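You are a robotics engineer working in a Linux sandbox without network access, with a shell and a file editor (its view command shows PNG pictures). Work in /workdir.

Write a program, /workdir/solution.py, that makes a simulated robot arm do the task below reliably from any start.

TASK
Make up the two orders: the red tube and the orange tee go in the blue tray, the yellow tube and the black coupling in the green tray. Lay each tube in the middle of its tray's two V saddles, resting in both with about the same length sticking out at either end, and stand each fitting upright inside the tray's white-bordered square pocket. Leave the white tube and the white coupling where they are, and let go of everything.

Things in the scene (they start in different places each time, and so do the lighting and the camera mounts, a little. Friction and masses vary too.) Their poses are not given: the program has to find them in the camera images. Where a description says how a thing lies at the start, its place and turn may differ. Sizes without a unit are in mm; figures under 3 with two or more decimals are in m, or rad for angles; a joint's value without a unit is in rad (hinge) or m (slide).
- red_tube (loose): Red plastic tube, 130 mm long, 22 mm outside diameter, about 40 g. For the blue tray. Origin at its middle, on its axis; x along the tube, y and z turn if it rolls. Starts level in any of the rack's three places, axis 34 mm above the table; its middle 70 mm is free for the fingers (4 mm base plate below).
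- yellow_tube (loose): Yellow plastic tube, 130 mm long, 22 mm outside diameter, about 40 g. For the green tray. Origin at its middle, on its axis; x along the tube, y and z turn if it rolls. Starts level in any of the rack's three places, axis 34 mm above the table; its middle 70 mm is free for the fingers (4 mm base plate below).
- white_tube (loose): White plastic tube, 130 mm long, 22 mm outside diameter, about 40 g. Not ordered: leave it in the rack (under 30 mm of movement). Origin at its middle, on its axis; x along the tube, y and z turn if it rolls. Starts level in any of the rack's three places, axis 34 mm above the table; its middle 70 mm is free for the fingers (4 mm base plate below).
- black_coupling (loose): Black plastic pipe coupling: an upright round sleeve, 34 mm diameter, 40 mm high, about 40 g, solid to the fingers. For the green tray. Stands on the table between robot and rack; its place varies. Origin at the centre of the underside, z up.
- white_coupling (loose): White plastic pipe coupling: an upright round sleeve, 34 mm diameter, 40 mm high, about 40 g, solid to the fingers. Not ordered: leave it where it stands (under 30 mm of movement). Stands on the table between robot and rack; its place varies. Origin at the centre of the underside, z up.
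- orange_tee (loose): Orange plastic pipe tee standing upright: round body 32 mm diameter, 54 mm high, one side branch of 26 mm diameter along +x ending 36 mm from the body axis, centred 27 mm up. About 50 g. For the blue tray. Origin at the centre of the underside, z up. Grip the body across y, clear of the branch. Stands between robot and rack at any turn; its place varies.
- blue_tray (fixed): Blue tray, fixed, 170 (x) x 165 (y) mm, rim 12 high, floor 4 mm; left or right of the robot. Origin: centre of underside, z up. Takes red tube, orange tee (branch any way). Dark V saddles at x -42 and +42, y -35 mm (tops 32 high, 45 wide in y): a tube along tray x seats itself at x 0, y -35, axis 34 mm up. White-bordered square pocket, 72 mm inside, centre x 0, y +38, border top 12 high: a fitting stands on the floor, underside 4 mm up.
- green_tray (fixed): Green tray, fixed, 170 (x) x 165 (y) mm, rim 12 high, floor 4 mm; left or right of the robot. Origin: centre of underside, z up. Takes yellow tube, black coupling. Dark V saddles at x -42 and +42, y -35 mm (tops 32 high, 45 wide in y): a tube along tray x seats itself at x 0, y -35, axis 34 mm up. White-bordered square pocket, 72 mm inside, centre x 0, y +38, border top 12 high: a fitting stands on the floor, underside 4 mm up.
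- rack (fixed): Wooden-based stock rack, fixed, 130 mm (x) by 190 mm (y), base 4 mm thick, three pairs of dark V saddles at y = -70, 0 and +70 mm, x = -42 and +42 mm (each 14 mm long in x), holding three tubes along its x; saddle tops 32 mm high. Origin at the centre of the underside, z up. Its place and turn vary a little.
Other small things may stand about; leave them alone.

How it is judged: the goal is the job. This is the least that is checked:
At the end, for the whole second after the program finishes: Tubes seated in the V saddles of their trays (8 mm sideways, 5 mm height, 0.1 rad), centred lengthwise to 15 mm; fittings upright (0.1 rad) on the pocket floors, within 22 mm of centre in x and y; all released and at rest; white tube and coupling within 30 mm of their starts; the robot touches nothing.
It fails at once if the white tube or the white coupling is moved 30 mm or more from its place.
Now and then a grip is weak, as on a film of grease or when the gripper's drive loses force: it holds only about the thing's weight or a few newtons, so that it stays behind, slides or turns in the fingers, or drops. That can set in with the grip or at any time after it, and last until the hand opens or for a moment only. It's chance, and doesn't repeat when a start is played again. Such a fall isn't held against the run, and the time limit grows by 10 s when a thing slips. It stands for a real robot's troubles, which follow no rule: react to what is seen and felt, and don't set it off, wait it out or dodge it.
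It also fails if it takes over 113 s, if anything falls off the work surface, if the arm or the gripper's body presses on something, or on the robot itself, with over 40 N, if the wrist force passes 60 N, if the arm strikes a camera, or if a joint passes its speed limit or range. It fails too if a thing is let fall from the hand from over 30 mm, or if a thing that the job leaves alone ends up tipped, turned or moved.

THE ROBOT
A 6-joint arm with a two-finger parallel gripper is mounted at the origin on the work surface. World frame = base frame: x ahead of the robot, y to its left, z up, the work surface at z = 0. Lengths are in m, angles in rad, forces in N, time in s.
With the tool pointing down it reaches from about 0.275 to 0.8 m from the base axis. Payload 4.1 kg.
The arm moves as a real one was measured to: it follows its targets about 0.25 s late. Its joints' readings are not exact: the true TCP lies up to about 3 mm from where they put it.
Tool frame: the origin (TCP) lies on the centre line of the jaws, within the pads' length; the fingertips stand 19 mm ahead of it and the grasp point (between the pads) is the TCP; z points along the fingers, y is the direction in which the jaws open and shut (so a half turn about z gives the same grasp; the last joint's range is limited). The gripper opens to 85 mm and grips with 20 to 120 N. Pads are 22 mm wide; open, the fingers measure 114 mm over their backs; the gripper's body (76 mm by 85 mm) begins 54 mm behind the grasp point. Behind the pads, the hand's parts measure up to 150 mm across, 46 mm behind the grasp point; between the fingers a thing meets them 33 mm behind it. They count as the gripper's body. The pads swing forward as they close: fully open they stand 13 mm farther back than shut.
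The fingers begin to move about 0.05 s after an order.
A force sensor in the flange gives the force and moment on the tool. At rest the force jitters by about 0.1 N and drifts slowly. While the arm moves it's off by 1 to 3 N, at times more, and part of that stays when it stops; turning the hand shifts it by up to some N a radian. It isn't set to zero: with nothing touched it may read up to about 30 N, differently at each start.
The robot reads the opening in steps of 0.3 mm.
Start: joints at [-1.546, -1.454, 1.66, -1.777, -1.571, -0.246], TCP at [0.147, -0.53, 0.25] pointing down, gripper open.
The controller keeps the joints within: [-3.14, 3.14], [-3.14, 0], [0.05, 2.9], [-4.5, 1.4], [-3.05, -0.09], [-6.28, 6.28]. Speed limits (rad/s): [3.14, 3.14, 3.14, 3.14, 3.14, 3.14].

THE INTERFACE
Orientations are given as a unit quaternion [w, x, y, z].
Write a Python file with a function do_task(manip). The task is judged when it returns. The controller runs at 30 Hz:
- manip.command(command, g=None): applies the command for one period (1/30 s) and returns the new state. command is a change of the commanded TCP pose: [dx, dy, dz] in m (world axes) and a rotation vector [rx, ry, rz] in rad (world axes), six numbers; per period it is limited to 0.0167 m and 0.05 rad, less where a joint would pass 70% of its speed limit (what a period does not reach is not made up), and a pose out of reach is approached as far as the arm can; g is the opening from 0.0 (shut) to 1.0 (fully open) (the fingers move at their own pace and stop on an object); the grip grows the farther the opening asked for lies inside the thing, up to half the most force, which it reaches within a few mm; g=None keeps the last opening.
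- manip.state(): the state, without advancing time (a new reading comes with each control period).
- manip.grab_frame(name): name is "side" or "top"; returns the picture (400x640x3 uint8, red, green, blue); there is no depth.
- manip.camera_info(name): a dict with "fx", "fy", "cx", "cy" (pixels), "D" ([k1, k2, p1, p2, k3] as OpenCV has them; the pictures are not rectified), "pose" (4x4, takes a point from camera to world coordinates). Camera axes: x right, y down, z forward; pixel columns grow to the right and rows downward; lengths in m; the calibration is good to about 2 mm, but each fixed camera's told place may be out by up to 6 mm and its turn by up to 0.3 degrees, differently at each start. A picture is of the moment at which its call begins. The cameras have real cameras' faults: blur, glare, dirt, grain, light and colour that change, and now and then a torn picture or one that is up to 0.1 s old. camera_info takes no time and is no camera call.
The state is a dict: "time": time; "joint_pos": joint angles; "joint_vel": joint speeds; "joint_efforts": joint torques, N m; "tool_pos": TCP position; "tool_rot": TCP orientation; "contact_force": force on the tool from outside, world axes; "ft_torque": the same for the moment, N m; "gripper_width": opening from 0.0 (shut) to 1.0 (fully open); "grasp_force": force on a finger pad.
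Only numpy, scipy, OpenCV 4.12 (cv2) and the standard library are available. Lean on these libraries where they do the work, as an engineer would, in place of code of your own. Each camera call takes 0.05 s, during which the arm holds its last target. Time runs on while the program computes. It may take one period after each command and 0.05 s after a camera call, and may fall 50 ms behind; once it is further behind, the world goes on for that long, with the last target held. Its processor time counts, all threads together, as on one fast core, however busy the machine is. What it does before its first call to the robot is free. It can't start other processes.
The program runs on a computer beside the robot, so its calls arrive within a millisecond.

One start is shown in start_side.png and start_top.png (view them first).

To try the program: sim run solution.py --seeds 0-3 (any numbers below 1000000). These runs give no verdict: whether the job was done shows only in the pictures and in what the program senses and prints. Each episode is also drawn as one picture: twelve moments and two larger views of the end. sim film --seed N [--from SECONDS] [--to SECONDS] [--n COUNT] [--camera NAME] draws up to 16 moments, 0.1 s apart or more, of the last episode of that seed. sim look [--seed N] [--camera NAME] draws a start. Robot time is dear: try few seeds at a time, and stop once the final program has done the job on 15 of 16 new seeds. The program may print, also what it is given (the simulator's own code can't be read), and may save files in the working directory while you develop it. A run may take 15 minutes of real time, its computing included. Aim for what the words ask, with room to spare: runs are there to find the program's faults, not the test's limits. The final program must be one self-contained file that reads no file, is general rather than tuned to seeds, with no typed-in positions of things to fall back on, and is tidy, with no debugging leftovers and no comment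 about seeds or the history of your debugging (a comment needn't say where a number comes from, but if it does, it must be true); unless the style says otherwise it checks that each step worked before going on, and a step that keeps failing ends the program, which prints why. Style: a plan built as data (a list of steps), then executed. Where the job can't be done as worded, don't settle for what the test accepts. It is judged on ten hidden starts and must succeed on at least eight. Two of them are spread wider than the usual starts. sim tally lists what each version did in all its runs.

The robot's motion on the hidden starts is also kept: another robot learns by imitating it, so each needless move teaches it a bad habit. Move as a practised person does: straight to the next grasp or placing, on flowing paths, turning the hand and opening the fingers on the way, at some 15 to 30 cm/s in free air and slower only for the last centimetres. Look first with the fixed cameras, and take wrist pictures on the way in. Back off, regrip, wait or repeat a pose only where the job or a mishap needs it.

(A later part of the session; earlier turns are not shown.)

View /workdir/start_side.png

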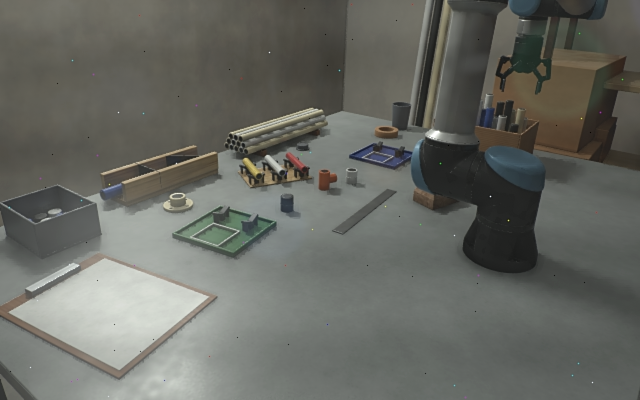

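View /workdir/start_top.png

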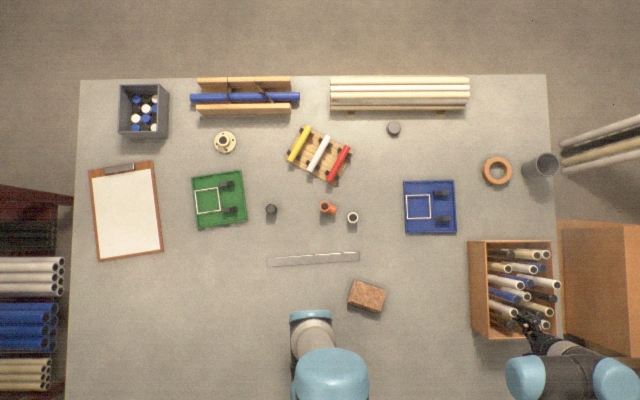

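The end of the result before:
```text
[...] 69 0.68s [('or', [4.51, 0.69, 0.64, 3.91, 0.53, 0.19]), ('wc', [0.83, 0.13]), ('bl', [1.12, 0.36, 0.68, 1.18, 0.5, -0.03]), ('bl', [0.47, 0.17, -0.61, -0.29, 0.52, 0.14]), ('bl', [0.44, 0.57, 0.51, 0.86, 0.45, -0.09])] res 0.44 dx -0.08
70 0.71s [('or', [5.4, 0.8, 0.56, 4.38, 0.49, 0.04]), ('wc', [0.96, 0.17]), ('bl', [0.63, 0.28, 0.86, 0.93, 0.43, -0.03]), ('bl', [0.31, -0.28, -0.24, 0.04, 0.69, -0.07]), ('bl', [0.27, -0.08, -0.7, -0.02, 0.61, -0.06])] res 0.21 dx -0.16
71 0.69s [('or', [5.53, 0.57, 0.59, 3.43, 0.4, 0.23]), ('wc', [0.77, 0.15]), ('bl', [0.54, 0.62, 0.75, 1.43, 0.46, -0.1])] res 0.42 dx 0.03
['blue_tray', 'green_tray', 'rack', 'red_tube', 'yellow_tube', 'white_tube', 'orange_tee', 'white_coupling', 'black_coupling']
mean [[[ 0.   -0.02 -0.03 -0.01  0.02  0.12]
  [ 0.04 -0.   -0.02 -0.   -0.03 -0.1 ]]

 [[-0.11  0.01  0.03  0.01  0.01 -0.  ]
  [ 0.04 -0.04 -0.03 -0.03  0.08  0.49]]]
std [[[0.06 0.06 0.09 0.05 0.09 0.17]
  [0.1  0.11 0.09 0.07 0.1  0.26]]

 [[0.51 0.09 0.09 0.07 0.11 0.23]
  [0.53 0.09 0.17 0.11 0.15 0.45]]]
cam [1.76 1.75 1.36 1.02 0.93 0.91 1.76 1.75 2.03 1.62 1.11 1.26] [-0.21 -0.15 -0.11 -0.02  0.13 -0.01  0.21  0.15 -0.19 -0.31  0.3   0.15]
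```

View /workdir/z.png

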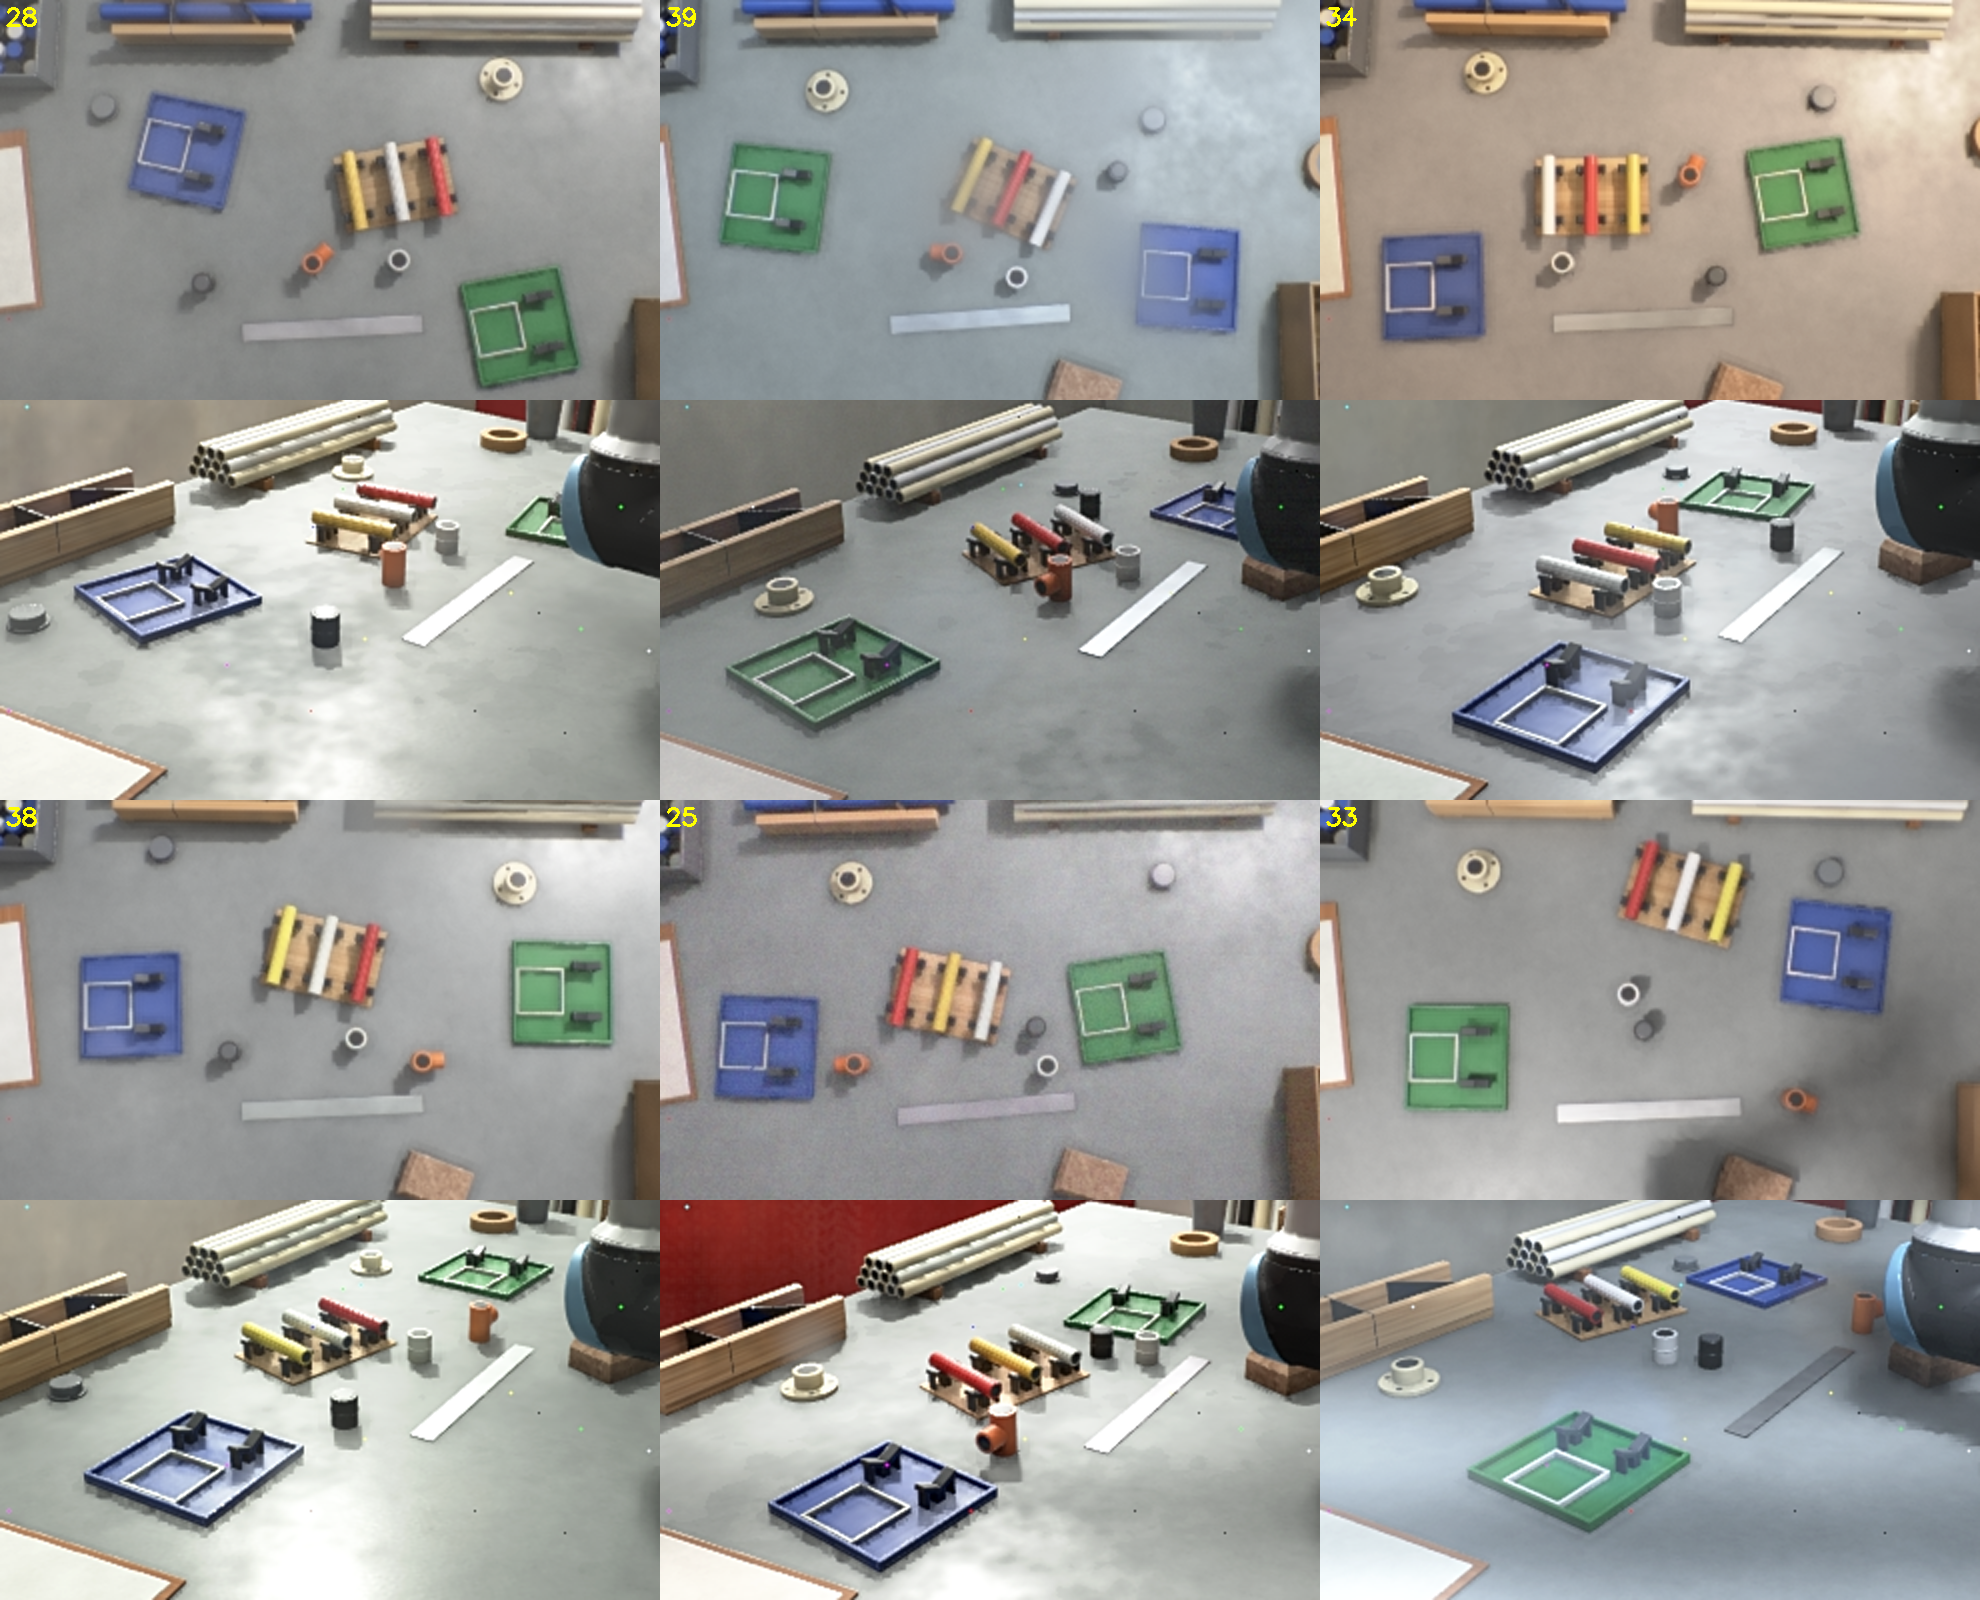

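```bash
cd /workdir; python3 - <<'E'
s=open('vis.py').read()
def rep(a,b):
    global s
    assert a in s,a
    s=s.replace(a,b)
rep('''    rot: Rotation

''','''    rot: Rotation
    shadow: np.ndarray = None               # where a point's shadow falls, per unit of its height

''')
rep("return Thing(self.name, self.pos + twist[:3], Rotation.from_rotvec(twist[3:]) * self.rot)","return replace(self, pos=self.pos + twist[:3], rot=Rotation.from_rotvec(twist[3:]) * self.rot)")
rep("# Brightness counts less than colour, because shadows are not modelled.","# Brightness counts less than colour, which glare and shade disturb less.")
rep('''    pixels = camera.project(thing.to_world(np.vstack([piece[1] for piece in pieces])))
    result = []
    for label, corners, _ in pieces:
        own, pixels = pixels[:len(corners)], pixels[len(corners):]
        hull = cv2.convexHull(own.astype(np.float32), returnPoints=False)[:, 0]
        result.append(((thing.name, label), own[hull]))
    return result
''','''    pixels = camera.project(thing.to_world(np.vstack([piece[1] for piece in pieces])))
    ends = np.cumsum([len(piece[1]) for piece in pieces])
    return [((thing.name, piece[0]), hull(own)) for piece, own in zip(pieces, np.split(pixels, ends))]


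def shadows(camera, thing):
    """The labelled polygons as which the thing's shadow appears, if the light is known."""
    if thing.shadow is None:
        return []
    bodies = [thing.to_world(corners) for label, corners, _ in MODELS[thing.kind][0] if label == "body"]
    return [("shadow", hull(camera.project(body + body[:, 2:] * (thing.shadow - Z)))) for body in bodies]
''')
rep('''def outlines(''','''def hull(pixels):
    return pixels[cv2.convexHull(pixels.astype(np.float32), returnPoints=False)[:, 0]]


def outlines(''')
rep('''        polygons = [p for solid in MODELS[thing.kind] for p in outlines(self.camera, thing, solid)] if thing else []
''','''        polygons = []
        if thing is not None:
            polygons = shadows(self.camera, thing) + [
                polygon for solid in MODELS[thing.kind] for polygon in outlines(self.camera, thing, solid)]
''')
rep("return 1 - (np.sum(self.residual(thing) ** 2) + 0.02) / (np.sum(self.residual(None) ** 2) + 0.02)","return max(0.0, 1 - (self.cost(thing) + 0.02) / (self.cost(None) + 0.02))")
rep('''    def explained(''','''    def cost(self, thing):
        return np.sum(self.residual(thing) ** 2)

    def explained(''')
rep('''def likeliest(views, poses, scene):''','''def likeliest(views, poses, scene, margin=3):''')
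rep('''[Patch(view, poses, scene) for view in views]
    return min(poses, key=lambda pose: sum(np.sum(patch.residual(pose) ** 2) for patch in patches))''','''[Patch(view, poses, scene, margin) for view in views]
    return min(poses, key=lambda pose: sum(patch.cost(pose) for patch in patches))''')
rep('''    tubes = []
    for name in ("red_tube", "yellow_tube"):
        (score, tube), = search(top, name, SEAT[2], np.arange(-np.pi / 2, np.pi / 2, np.pi / 18))
        require(score, 0.3, name)
        tubes.append(fit([top], tube, [], PLANAR))
''','''    tubes, yaws, near = [], np.arange(-np.pi / 2, np.pi / 2, np.pi / 18), np.abs(GRID[..., 1]) < CLEAR_HALF_WIDTH
    for name in ("red_tube", "yellow_tube"):
        (score, tube), = search(top, name, SEAT[2], yaws, weight=near)
        require(score, 0.08, name)
        DBG.append((name,score))
        tubes.append(fit([top], tube, [], PLANAR))
        yaws, near = [tubes[0].yaw], covered(tubes[0], (0.03, 0.15))
''')
rep('"yellow": (54, 15, 0.25)','"yellow": (54, 15, 0.20)')
rep("require(score, 0.3, name)","require(score, 0.15, name)")
a=s.index('def find_standing');b=s.index('def reconcile')
s=s[:a]+'''def find_light(top, fitting, scene):
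    """The way shadows fall, judged from that of a standing fitting."""
    options = [replace(fitting, shadow=turn(k * np.pi / 10).apply(length * X))
               for k in range(20) for length in (0.3, 0.7)]
    return likeliest([top], options, scene, margin=7).shadow


def spun(tee):
    """A tee in twelve turns about the middle of its footprint."""
    middle = tee.to_world(0.010 * X)
    rots = [turn(k * np.pi / 6) * tee.rot for k in range(12)]
    return [replace(tee, pos=middle - rot.apply(0.010 * X), rot=rot) for rot in rots]


def nudged(thing):
    """A thing at its place and at the eight places around it."""
    return [thing.moved(np.array([dx, dy, 0, 0, 0, 0])) for dx, dy in product((0, -0.007, 0.007), repeat=2)]


def find_tee(views, scene, allowed):
    (top, side), height = views, HEIGHT["tee"] / 2
    weight = allowed * standing_out(side, "orange", height)
    (score, tee), = search(top, "orange_tee", height, np.arange(12) * np.pi / 6, weight=weight)
    require(score, 0.02, tee.name)
    return fit(views, likeliest(views, spun(tee), scene), scene, PLANAR)


def find_black_coupling(views, scene, allowed, shadow):
    """Shadows and grey things look much like it, so several dark blobs are tried against its model."""
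    (top, side), height = views, HEIGHT["coupling"] / 2
    blobs = search(top, "black_coupling", height, [0], 5, weight=allowed * standing_out(side, "black", height))
    rated = []
    for score, blob in blobs:
        if score > 0.3 * blobs[0][0]:
            thing = fit(views, likeliest(views, nudged(replace(blob, shadow=shadow)), scene), scene, SLIDE)
            shares = np.array([Patch(view, [thing], scene).explained(thing) for view in views])
            rated.append((np.sqrt(score) * np.prod(shares + 0.1), thing))
            DBG.append(('bl',score*10,*shares,rated[-1][0]*10,*(thing.pos[:2]*1e3).round()))
    score, thing = max(rated, key=lambda item: item[0], default=(0, None))
    require(score, 0.015, "black_coupling")
    return thing


'''+s[b:]
rep("def reconcile(cameras, things, pixels):","def reconcile(cameras, things, pixels, pixel_spread):")
rep("    pixel_spread = np.array([[0.2 if thing.colour in HUES else 0.6] for thing in things])\n","")
rep("    scene = reconcile([top.camera, side.camera], things, pixels)","""    spread = [[(0.2 if thing.colour in HUES else 0.6) / (exposure(side, thing) ** 2 + 0.01)] for thing in things]
    scene = reconcile([top.camera, side.camera], things, pixels, np.array(spread))""")
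rep('''def paint(''','''def exposure(view, thing):
    """The share of a thing that the arm does not hide."""
    return cv2.mean(view.unhidden, silhouette(view, [thing]))[0]


def paint(''')
a=s.index('    for name in ("orange_tee", "white_coupling"')
s=s[:a]+'''    views, known = [top, side], scene.values()
    scene["orange_tee"] = find_tee(views, known, bare)
    bare &= ~covered(scene["orange_tee"], (0.025, 0.025))
    scene["white_coupling"] = fit([top], find_white_coupling(top, bare), known, SLIDE)
    bare &= ~covered(scene["white_coupling"], (0.025, 0.025))
    shadow = find_light(top, scene["white_coupling"], known)
    scene["black_coupling"] = find_black_coupling(views, known, bare, shadow)
    for name in ("orange_tee", "white_coupling", "black_coupling"):
        thing = fit(views, replace(scene[name], shadow=shadow), known, PLANAR if name == "orange_tee" else SLIDE)
        scene[name] = replace(thing, shadow=None)
        CHK.append([(fit([v],thing,known,SLIDE).pos-thing.pos)[:2]*1e3 for v in views])
    return scene
CHK=[]
'''
open('vis.py','w').write(s)
t=open('tv.py').read().replace("'dx %.2f'%max(sc[n].pos[0]-sc['rack'].pos[0] for n in list(sc)[-3:])","np.linalg.norm(V.CHK[-3:],axis=2).round(1).tolist()")
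open('tv.py','w').write(t)
E
python3 tv.py 0 72 | tr -d ",'" | cut -c1-330
```

View /workdir/m_top2.png

```text
0 0.85s [(re [0.8]) (ye [0.79]) (wc [0.62 0.12]) (bl [0.5 0.79 0.85 1.9 493.0 100.0]) (bl [0.22 0.79 0.85 1.26 493.0 101.0])] res 0.28 [[1.0 1.2] [0.6 0.6] [2.0 0.4]]
1 0.88s [(re [0.76]) (ye [0.55]) (wc [0.71 0.11]) (bl [0.4 0.65 0.8 1.35 426.0 251.0]) (bl [0.38 0.34 0.0 0.09 246.0 -220.0]) (bl [0.13 0.37 0.0 0.05 197.0 -236.0])] res 0.21 [[1.4 1.2] [0.7 3.8] [2.7 0.5]]
2 0.84s [(re [0.76]) (ye [0.75]) (wc [0.96 0.18]) (bl [0.65 0.66 0.81 1.77 415.0 219.0]) (bl [0.26 0.12 0.0 0.03 461.0 -5.0])] res 0.22 [[1.1 1.6] [0.8 3.0] [1.8 0.0]]
3 0.78s [(re [0.79]) (ye [0.8]) (wc [0.62 0.17]) (bl [1.02 0.83 0.87 2.9 562.0 -84.0])] res 0.33 [[1.3 1.2] [0.5 2.3] [0.5 0.6]]
4 0.76s [(re [0.77]) (ye [0.8]) (wc [0.73 0.11]) (bl [0.81 0.87 0.72 2.27 481.0 1.0])] res 0.10 [[0.2 0.6] [0.7 0.9] [0.7 0.6]]
5 0.82s [(re [0.77]) (ye [0.68]) (wc [0.45 0.11]) (bl [0.59 0.82 0.89 2.2 533.0 -85.0]) (bl [0.28 0.31 0.75 0.58 539.0 -93.0]) (bl [0.2 0.0 0.13 0.03 537.0 -30.0])] res 0.19 [[0.5 0.8] [0.2 0.7] [1.6 0.3]]
6 0.82s [(re [0.82]) (ye [0.83]) (wc [0.77 0.21]) (bl [0.64 0.78 0.82 2.04 442.0 -192.0]) (bl [0.45 0.11 0.0 0.05 258.0 -208.0])] res 0.14 [[0.2 0.1] [0.4 1.8] [0.9 1.2]]
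7 0.77s [(re [0.72]) (ye [0.77]) (wc [0.7 0.17]) (bl [0.83 0.84 0.75 2.29 574.0 46.0])] res 0.18 [[0.6 1.5] [0.3 1.9] [1.4 0.2]]
8 0.86s [(re [0.74]) (ye [0.79]) (wc [0.77 0.11]) (bl [0.78 0.9 0.86 2.67 541.0 143.0]) (bl [0.3 0.0 0.0 0.02 606.0 -45.0]) (bl [0.28 0.0 0.0 0.02 677.0 -57.0])] res 0.10 [[0.4 1.2] [0.3 0.9] [0.9 0.1]]
9 0.84s [(re [0.71]) (ye [0.78]) (wc [0.4 0.36]) (bl [0.69 0.84 0.86 2.37 495.0 -111.0]) (bl [0.3 0.34 0.61 0.54 502.0 -123.0])] res 0.21 [[0.9 0.5] [1.1 0.5] [0.7 0.4]]
10 0.78s [(re [0.76]) (ye [0.74]) (wc [0.64 0.18]) (bl [0.84 0.85 0.9 2.77 445.0 70.0]) (bl [0.37 0.73 0.84 1.51 448.0 66.0])] res 0.17 [[0.8 0.2] [0.5 1.7] [1.2 0.9]]
11 0.81s [(re [0.44]) (ye [0.59]) (wc [0.5 0.19]) (bl [0.46 0.78 0.85 1.8 546.0 -150.0])] res 0.37 [[1.5 1.3] [1.8 1.0] [0.4 0.3]]
12 0.95s [(re [0.81]) (ye [0.81]) (wc [0.65 0.13]) (bl [0.84 0.81 0.84 2.48 404.0 205.0]) (bl [0.49 0.0 0.0 0.02 668.0 80.0]) (bl [0.44 0.31 0.68 0.68 242.0 -106.0]) (bl [0.43 0.16 0.0 0.05 593.0 80.0]) (bl [0.41 0.24 0.76 0.6 399.0 212.0])] res 0.28 [[0.9 0.4] [0.3 0.6] [1.1 0.3]]
13 0.81s [(re [0.84]) (ye [0.81]) (wc [0.51 0.15]) (bl [0.89 0.79 0.79 2.37 436.0 -117.0])] res 0.21 [[1.4 0.6] [1.0 0.7] [1.4 1.0]]
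14 0.94s [(re [0.76]) (ye [0.72]) (wc [0.65 0.11]) (bl [0.9 0.81 0.87 2.65 516.0 195.0]) (bl [0.51 0.07 0.71 0.32 497.0 215.0]) (bl [0.34 0.25 0.09 0.12 655.0 47.0]) (bl [0.34 0.24 0.0 0.06 619.0 -14.0]) (bl [0.32 0.43 0.0 0.1 430.0 -125.0])] res 0.39 [[0.7 2.2] [0.6 0.7] [2.0 0.9]]
15 0.90s [(re [0.83]) (ye [0.82]) (wc [0.67 0.12]) (bl [0.41 0.5 0.3 0.49 413.0 -106.0]) (bl [0.27 0.28 0.0 0.06 569.0 107.0]) (bl [0.24 0.72 0.78 1.13 494.0 65.0]) (bl [0.2 0.5 0.14 0.2 409.0 77.0]) (bl [0.19 0.06 0.0 0.02 649.0 78.0])] res 0.51 [[0.4 1.4] [0.2 0.9] [1.2 0.4]]
16 0.83s [(re [0.82]) (ye [0.82]) (wc [0.8 0.19]) (bl [0.94 0.72 0.88 2.45 553.0 -37.0]) (bl [0.5 0.0 0.0 0.02 584.0 88.0]) (bl [0.47 0.0 0.0 0.02 658.0 116.0])] res 0.15 [[0.4 0.9] [0.6 1.3] [1.4 1.3]]
17 0.79s [(re [0.82]) (ye [0.8]) (wc [0.55 0.2]) (bl [0.7 0.88 0.81 2.38 429.0 -118.0]) (bl [0.38 0.49 0.57 0.77 436.0 -129.0])] res 0.18 [[0.5 0.2] [0.9 1.2] [1.3 0.8]]
18 0.91s [(re [0.77]) (ye [0.76]) (wc [0.5 0.3]) (bl [0.25 0.69 0.83 1.16 509.0 63.0]) (bl [0.2 0.18 0.01 0.05 261.0 -202.0]) (bl [0.13 0.04 0.0 0.02 658.0 45.0]) (bl [0.09 0.0 0.0 0.01 576.0 20.0]) (bl [0.08 0.88 0.0 0.09 700.0 248.0])] res 0.15 [[0.8 1.2] [1.1 1.2] [1.4 1.3]]
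19 0.90s [(re [0.78]) (ye [0.64]) (wc [0.84 0.14]) (bl [0.78 0.88 0.87 2.65 480.0 -21.0]) (bl [0.37 0.0 0.0 0.02 702.0 255.0]) (bl [0.33 0.01 0.0 0.02 620.0 239.0]) (bl [0.28 0.88 0.87 1.59 480.0 -21.0])] res 0.18 [[0.4 1.3] [0.4 3.1] [0.2 0.3]]
20 0.77s [(re [0.71]) (ye [0.64]) (wc [0.9 0.1]) (bl [0.83 0.83 0.82 2.47 444.0 38.0]) (bl [0.28 0.25 0.0 0.06 263.0 -218.0])] res 0.16 [[0.7 0.4] [0.4 1.1] [1.1 0.3]]
21 0.73s [(re [0.79]) (ye [0.81]) (wc [0.57 0.16]) (bl [0.84 0.81 0.85 2.51 420.0 -51.0])] res 0.23 [[0.9 0.9] [0.6 1.3] [1.4 0.4]]
22 0.87s [(re [0.78]) (ye [0.79]) (wc [0.5 0.32]) (bl [0.65 0.78 0.88 2.19 512.0 -76.0]) (bl [0.31 0.28 0.0 0.07 195.0 -240.0]) (bl [0.22 0.23 0.0 0.05 175.0 -225.0]) (bl [0.2 0.72 0.14 0.28 747.0 206.0])] res 0.27 [[0.7 0.2] [1.6 1.9] [0.8 0.8]]
23 0.77s [(re [0.74]) (ye [0.82]) (wc [0.79 0.13]) (bl [1.15 0.62 0.85 2.31 581.0 -188.0])] res 0.34 [[0.3 1.1] [0.7 0.9] [4.1 0.1]]
24 0.84s [(re [0.72]) (ye [0.7]) (wc [0.81 0.27]) (bl [0.64 0.7 0.84 1.89 443.0 -7.0]) (bl [0.25 0.44 0.0 0.08 196.0 -226.0]) (bl [0.22 0.36 0.0 0.07 181.0 -220.0])] res 0.09 [[0.7 2.9] [1.0 2.6] [1.3 1.0]]
25 0.93s [(re [0.75]) (ye [0.71]) (wc [0.74 0.11]) (bl [0.91 0.67 0.72 1.9 464.0 -86.0]) (bl [0.34 0.0 0.0 0.02 447.0 25.0]) (bl [0.3 0.7 0.72 1.14 464.0 -85.0]) (bl [0.3 0.42 0.16 0.23 374.0 -75.0])] res 0.48 [[0.6 0.1] [0.6 1.0] [2.0 1.0]]
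26 0.76s [(re [0.82]) (ye [0.71]) (wc [0.68 0.14]) (bl [0.73 0.86 0.9 2.59 495.0 -72.0]) (bl [0.55 0.42 0.0 0.12 251.0 -209.0])] res 0.12 [[0.6 1.5] [0.1 1.3] [1.2 0.2]]
27 0.84s [(re [0.72]) (ye [0.59]) (wc [0.83 0.25]) (bl [0.64 0.76 0.72 1.77 464.0 21.0]) (bl [0.19 0.36 0.03 0.08 465.0 177.0])] res 0.13 [[1.2 2.2] [0.6 3.4] [0.9 1.0]]
28 0.86s [(re [0.8]) (ye [0.6]) (wc [0.77 0.15]) (bl [0.55 0.0 0.4 0.12 586.0 -5.0]) (bl [0.43 0.12 0.62 0.33 385.0 239.0]) (bl [0.35 0.1 0.01 0.04 505.0 -23.0]) (bl [0.33 0.62 0.0 0.13 421.0 -82.0]) (bl [0.27 0.72 0.93 1.38 407.0 214.0])] res 0.57 [[1.1 2.1] [0.2 2.8] [2.6 0.2]]
29 0.99s [(re [0.78]) (ye [0.77]) (wc [0.77 0.12]) (bl [0.48 0.82 0.86 1.95 512.0 -161.0]) (bl [0.22 0.13 0.58 0.23 498.0 -138.0]) (bl [0.2 0.0 0.0 0.01 457.0 40.0]) (bl [0.19 0.46 0.0 0.08 476.0 -105.0]) (bl [0.15 0.0 0.0 0.01 467.0 -34.0])] res 0.21 [[1.0 1.2] [1.4 2.3] [1.2 2.4]]
30 0.90s [(re [0.83]) (ye [0.8]) (wc [0.82 0.21]) (bl [0.74 0.63 0.87 1.92 402.0 134.0]) (bl [0.42 0.74 0.89 1.7 404.0 131.0]) (bl [0.41 0.0 0.0 0.02 520.0 89.0]) (bl [0.41 0.15 0.0 0.05 587.0 135.0]) (bl [0.3 0.37 0.66 0.62 243.0 -113.0])] res 0.40 [[0.1 0.2] [0.5 1.9] [0.9 0.3]]
31 0.81s [(re [0.76]) (ye [0.54]) (wc [0.84 0.19]) (bl [0.36 0.58 0.8 1.18 408.0 152.0]) (bl [0.17 0.21 0.0 0.04 262.0 -196.0]) (bl [0.11 0.66 0.0 0.08 716.0 236.0])] res 0.40 [[0.2 1.0] [0.0 0.1] [1.4 1.2]]
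32 0.79s [(re [0.76]) (ye [0.79]) (wc [0.48 0.08]) (bl [0.75 0.82 0.88 2.49 507.0 -236.0])] res 0.73 [[1.2 3.4] [2.6 1.1] [2.7 2.9]]
33 0.79s [(re [0.75]) (ye [0.78]) (wc [0.9 0.32]) (bl [0.45 0.76 0.91 1.84 461.0 9.0]) (bl [0.17 0.75 0.91 1.12 461.0 9.0])] res 0.17 [[0.6 0.9] [0.3 2.1] [1.6 1.2]]
34 0.98s [(re [0.77]) (ye [0.67]) (wc [0.76 0.12]) (bl [0.8 0.57 0.81 1.71 409.0 -126.0]) (bl [0.47 0.0 0.1 0.04 554.0 186.0]) (bl [0.36 0.58 0.81 1.17 408.0 -126.0]) (bl [0.34 0.39 0.15 0.22 483.0 171.0]) (bl [0.26 0.0 0.06 0.03 476.0 47.0])] res 1.08 [[1.6 2.1] [0.5 1.3] [4.3 0.6]]
35 0.91s [(re [0.75]) (ye [0.81]) (wc [0.83 0.14]) (bl [0.41 0.72 0.83 1.55 421.0 -134.0]) (bl [0.14 0.24 0.78 0.35 416.0 -123.0]) (bl [0.14 0.0 0.0 0.01 610.0 187.0])] res 0.22 [[0.8 0.8] [1.3 1.0] [1.2 1.8]]
36 0.90s [(re [0.81]) (ye [0.83]) (wc [0.83 0.18]) (bl [0.45 0.79 0.79 1.68 569.0 -117.0]) (bl [0.23 0.0 0.06 0.02 496.0 117.0]) (bl [0.22 0.18 0.0 0.04 424.0 75.0]) (bl [0.18 0.64 0.0 0.1 400.0 -92.0])] res 0.10 [[1.0 1.2] [0.4 1.3] [0.2 0.9]]
37 0.84s [(re [0.71]) (ye [0.61]) (wc [0.64 0.23]) (bl [0.73 0.77 0.89 2.3 431.0 65.0]) (bl [0.29 0.13 0.61 0.28 439.0 54.0]) (bl [0.22 0.03 0.0 0.02 259.0 -202.0])] res 0.17 [[0.6 0.5] [0.9 1.3] [1.5 0.6]]
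38 1.03s [(re [0.79]) (ye [0.77]) (wc [0.78 0.13]) (bl [0.78 0.27 0.65 0.76 405.0 194.0]) (bl [0.42 0.29 0.27 0.3 426.0 -10.0]) (bl [0.39 0.24 0.04 0.09 513.0 -22.0]) (bl [0.37 0.0 0.0 0.02 617.0 108.0]) (bl [0.37 0.19 0.0 0.06 531.0 127.0])] res 0.54 [[0.9 1.8] [0.3 0.5] [8.9 0.1]]
39 0.82s [(re [0.79]) (ye [0.3]) (wc [0.72 0.12]) (bl [0.98 0.59 0.75 1.84 567.0 -209.0]) (bl [0.31 0.18 0.02 0.06 470.0 -79.0])] res 0.28 [[1.1 1.0] [0.6 1.3] [4.9 2.0]]
40 0.81s [(re [0.82]) (ye [0.81]) (wc [0.67 0.24]) (bl [0.79 0.87 0.85 2.6 506.0 -89.0]) (bl [0.35 0.16 0.52 0.3 515.0 -103.0])] res 0.18 [[0.5 1.0] [1.2 1.9] [1.0 0.9]]
41 0.73s [(re [0.71]) (ye [0.78]) (wc [0.63 0.17]) (bl [0.86 0.7 0.84 2.21 463.0 -142.0])] res 0.24 [[0.3 0.9] [0.8 1.0] [1.7 0.3]]
42 0.92s [(re [0.71]) (ye [0.81]) (wc [0.66 0.1]) (bl [0.87 0.78 0.75 2.19 467.0 64.0]) (bl [0.38 0.0 0.63 0.14 454.0 80.0]) (bl [0.31 0.43 0.16 0.24 721.0 244.0]) (bl [0.31 0.32 0.17 0.2 707.0 56.0])] res 0.43 [[1.1 0.9] [0.4 1.9] [1.1 0.9]]
43 0.94s [(re [0.75]) (ye [0.8]) (wc [0.93 0.2]) (bl [0.48 0.68 0.92 1.75 543.0 190.0]) (bl [0.22 0.69 0.92 1.18 543.0 190.0]) (bl [0.17 0.18 0.0 0.04 257.0 -208.0])] res 0.18 [[0.7 0.9] [0.4 2.6] [1.7 0.8]]
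44 0.81s [(re [0.8]) (ye [0.84]) (wc [0.64 0.18]) (bl [0.69 0.77 0.9 2.28 467.0 -73.0])] res 0.24 [[0.6 1.3] [1.2 2.7] [0.3 0.2]]
45 0.94s [(re [0.75]) (ye [0.52]) (wc [0.48 0.26]) (bl [0.39 0.83 0.84 1.74 500.0 -125.0]) (bl [0.22 0.35 0.0 0.07 261.0 -214.0]) (bl [0.16 0.69 0.84 0.95 502.0 -128.0]) (bl [0.12 0.26 0.22 0.13 806.0 -153.0])] res 0.20 [[0.7 0.6] [1.2 0.8] [1.1 3.5]]
46 0.83s [(re [0.68]) (ye [0.62]) (wc [0.77 0.13]) (bl [0.65 0.79 0.9 2.24 574.0 -22.0])] res 0.11 [[0.7 0.3] [0.5 1.1] [0.7 1.5]]
47 0.93s [(re [0.8]) (ye [0.8]) (wc [0.83 0.11]) (bl [0.57 0.79 0.78 1.87 384.0 240.0]) (bl [0.21 0.2 0.0 0.04 198.0 -238.0]) (bl [0.19 0.24 0.0 0.05 174.0 -219.0])] res 0.22 [[0.8 2.0] [0.3 4.0] [1.3 0.3]]
48 0.84s [(re [0.76]) (ye [0.53]) (wc [0.8 0.24]) (bl [0.86 0.82 0.83 2.5 578.0 51.0])] res 0.19 [[0.3 0.2] [0.4 1.4] [1.1 0.3]]
49 0.86s [(re [0.7]) (ye [0.83]) (wc [0.74 0.09]) (bl [0.75 0.78 0.88 2.37 401.0 -199.0]) (bl [0.33 0.35 0.0 0.08 190.0 -237.0])] res 0.26 [[0.6 0.5] [0.8 1.8] [1.0 0.5]]
50 0.94s [(re [0.79]) (ye [0.75]) (wc [0.82 0.16]) (bl [0.67 0.8 0.78 2.07 438.0 -89.0]) (bl [0.33 0.0 0.0 0.02 611.0 175.0]) (bl [0.31 0.0 0.0 0.02 519.0 158.0])] res 0.28 [[0.3 0.4] [0.7 1.4] [0.5 0.6]]
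51 0.94s [(re [0.78]) (ye [0.77]) (wc [0.73 0.27]) (bl [0.51 0.68 0.91 1.78 546.0 -90.0]) (bl [0.41 0.68 0.9 1.57 547.0 -92.0]) (bl [0.18 0.41 0.16 0.18 453.0 46.0])] res 0.24 [[1.6 0.5] [0.7 0.9] [2.2 2.2]]
52 0.99s [(re [0.79]) (ye [0.75]) (wc [0.76 0.11]) (bl [1.06 0.68 0.85 2.41 384.0 -219.0]) (bl [0.48 0.15 0.83 0.51 380.0 -211.0]) (bl [0.37 0.0 0.08 0.03 704.0 196.0]) (bl [0.35 0.0 0.0 0.02 624.0 182.0])] res 0.26 [[0.4 0.7] [0.3 1.8] [2.2 0.3]]
53 0.86s [(re [0.83]) (ye [0.83]) (wc [0.78 0.15]) (bl [1.33 0.68 0.82 2.61 378.0 -212.0])] res 2.91 [[0.3 0.7] [0.4 1.0] [2.9 0.1]]
54 0.87s [(re [0.76]) (ye [0.81]) (wc [0.53 0.09]) (bl [0.67 0.9 0.85 2.47 445.0 -161.0]) (bl [0.23 0.11 0.0 0.03 257.0 -214.0])] res 0.36 [[0.1 0.3] [1.2 1.3] [0.5 1.8]]
55 0.87s [(re [0.79]) (ye [0.78]) (wc [0.68 0.12]) (bl [0.74 0.77 0.82 2.19 504.0 2.0]) (bl [0.29 0.7 0.75 1.16 508.0 -2.0])] res 0.18 [[0.6 0.5] [0.4 1.3] [2.2 4.1]]
56 0.88s [(re [0.72]) (ye [0.63]) (wc [0.44 0.3]) (bl [0.56 0.46 0.82 1.21 455.0 78.0]) (bl [0.21 0.44 0.0 0.08 249.0 -229.0])] res 0.16 [[1.6 0.5] [1.2 0.8] [2.1 1.6]]
57 0.88s [(re [0.71]) (ye [0.7]) (wc [0.65 0.17]) (bl [0.77 0.84 0.91 2.63 524.0 -208.0]) (bl [0.37 0.83 0.89 1.78 526.0 -211.0])] res 0.13 [[0.3 0.1] [0.4 1.1] [1.4 2.3]]
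58 0.83s [(re [0.79]) (ye [0.52]) (wc [0.61 0.17]) (bl [0.47 0.89 0.9 2.16 531.0 -169.0])] res 0.53 [[0.4 3.3] [0.9 2.9] [0.8 4.3]]
59 0.89s [(re [0.79]) (ye [0.73]) (wc [0.66 0.21]) (bl [0.68 0.79 0.85 2.2 476.0 228.0]) (bl [0.3 0.0 0.0 0.02 587.0 9.0]) (bl [0.22 0.28 0.0 0.06 592.0 80.0])] res 0.17 [[0.8 2.3] [0.7 2.3] [0.7 0.2]]
60 0.94s [(re [0.82]) (ye [0.63]) (wc [0.69 0.08]) (bl [0.93 0.82 0.89 2.78 412.0 -215.0]) (bl [0.41 0.12 0.0 0.04 552.0 139.0]) (bl [0.4 0.02 0.0 0.02 641.0 171.0]) (bl [0.29 0.32 0.67 0.55 244.0 -118.0])] res 0.13 [[0.7 0.6] [0.6 1.9] [0.8 0.8]]
61 0.85s [(re [0.79]) (ye [0.8]) (wc [0.75 0.12]) (bl [0.6 0.72 0.86 1.93 407.0 112.0]) (bl [0.27 0.1 0.0 0.03 174.0 -236.0])] res 0.09 [[1.7 1.1] [0.7 0.9] [2.0 0.6]]
62 0.93s [(re [0.77]) (ye [0.8]) (wc [0.68 0.21]) (bl [0.37 0.78 0.81 1.55 502.0 -59.0]) (bl [0.21 0.22 0.34 0.21 795.0 -162.0]) (bl [0.17 0.0 0.05 0.02 260.0 -202.0]) (bl [0.17 0.21 0.33 0.17 798.0 -178.0]) (bl [0.13 0.19 0.26 0.12 800.0 -89.0])] res 0.13 [[0.4 0.6] [0.4 1.2] [1.3 6.7]]
63 0.84s [(re [0.74]) (ye [0.7]) (wc [0.83 0.3]) (bl [0.65 0.82 0.81 2.14 456.0 -113.0]) (bl [0.25 0.02 0.0 0.02 534.0 -10.0])] res 0.28 [[0.2 0.4] [0.5 2.4] [0.4 0.9]]
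64 0.81s [(re [0.73]) (ye [0.81]) (wc [0.55 0.24]) (bl [0.72 0.77 0.9 2.32 508.0 137.0]) (bl [0.38 0.81 0.87 1.72 509.0 135.0])] res 0.16 [[0.3 0.6] [1.0 2.1] [2.4 2.0]]
65 1.02s [(re [0.74]) (ye [0.69]) (wc [0.86 0.11]) (bl [0.74 0.62 0.9 1.95 435.0 121.0]) (bl [0.43 0.31 0.55 0.55 241.0 -110.0]) (bl [0.43 0.01 0.63 0.17 423.0 140.0]) (bl [0.4 0.0 0.0 0.02 632.0 154.0]) (bl [0.39 0.3 0.25 0.27 461.0 -130.0])] res 0.21 [[7.8 14.6] [0.2 1.5] [0.7 0.3]]
66 0.79s [(re [0.73]) (ye [0.61]) (wc [0.79 0.19]) (bl [0.41 0.68 0.84 1.48 463.0 -35.0]) (bl [0.3 0.38 0.0 0.08 256.0 -210.0])] res 0.15 [[0.5 3.8] [0.6 2.5] [2.0 0.4]]
67 0.77s [(re [0.8]) (ye [0.79]) (wc [0.77 0.19]) (bl [0.53 0.73 0.91 1.92 521.0 233.0])] res 0.17 [[0.5 0.5] [0.3 1.3] [1.5 1.7]]
68 0.91s [(re [0.79]) (ye [0.79]) (wc [0.9 0.18]) (bl [0.64 0.86 0.74 2.04 544.0 122.0]) (bl [0.4 0.09 0.0 0.04 562.0 39.0]) (bl [0.24 0.86 0.74 1.24 543.0 122.0]) (bl [0.21 0.35 0.5 0.39 244.0 -109.0])] res 0.21 [[0.2 0.9] [0.4 3.2] [0.4 0.3]]
69 0.90s [(re [0.76]) (ye [0.8]) (wc [0.83 0.13]) (bl [1.12 0.39 0.69 1.3 497.0 -29.0]) (bl [0.5 0.64 0.89 1.65 511.0 -51.0]) (bl [0.47 0.09 0.0 0.04 519.0 139.0]) (bl [0.44 0.58 0.52 0.89 445.0 -94.0])] res 0.51 [[0.8 1.4] [0.1 2.1] [0.8 0.4]]
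70 0.98s [(re [0.76]) (ye [0.77]) (wc [0.93 0.17]) (bl [0.63 0.79 0.9 2.25 427.0 -35.0]) (bl [0.31 0.0 0.06 0.03 687.0 -76.0]) (bl [0.27 0.0 0.0 0.02 605.0 -70.0]) (bl [0.21 0.29 0.56 0.37 242.0 -111.0])] res 0.20 [[0.7 2.3] [0.8 1.9] [0.6 0.9]]
71 0.89s [(re [0.73]) (ye [0.8]) (wc [0.77 0.15]) (bl [0.54 0.74 0.75 1.66 456.0 -102.0])] res 0.42 [[0.6 0.6] [0.3 2.1] [1.5 1.8]]
[blue_tray green_tray rack red_tube yellow_tube white_tube orange_tee white_coupling black_coupling]
mean [[[ 0.02 -0.01 -0.04 -0.02  0.02  0.15]
  [ 0.03  0.02 -0.01 -0.   -0.02 -0.07]]

 [[-0.03 -0.02  0.03  0.02  0.   -0.03]
  [ 0.   -0.04 -0.06 -0.06  0.07  0.53]]]
std [[[0.2  0.07 0.1  0.06 0.09 0.16]
  [0.16 0.13 0.09 0.07 0.09 0.24]]

 [[0.22 0.17 0.09 0.08 0.1  0.22]
  [0.37 0.11 0.18 0.13 0.16 0.46]]]
cam [1.61 1.43 1.23 0.87 0.88 1.   1.61 1.43 2.25 1.39 1.1  1.26] [ 0.07 -0.19 -0.34 -0.09 -0.01  0.08 -0.07  0.19  0.05 -0.34  0.16 -0.06]
```

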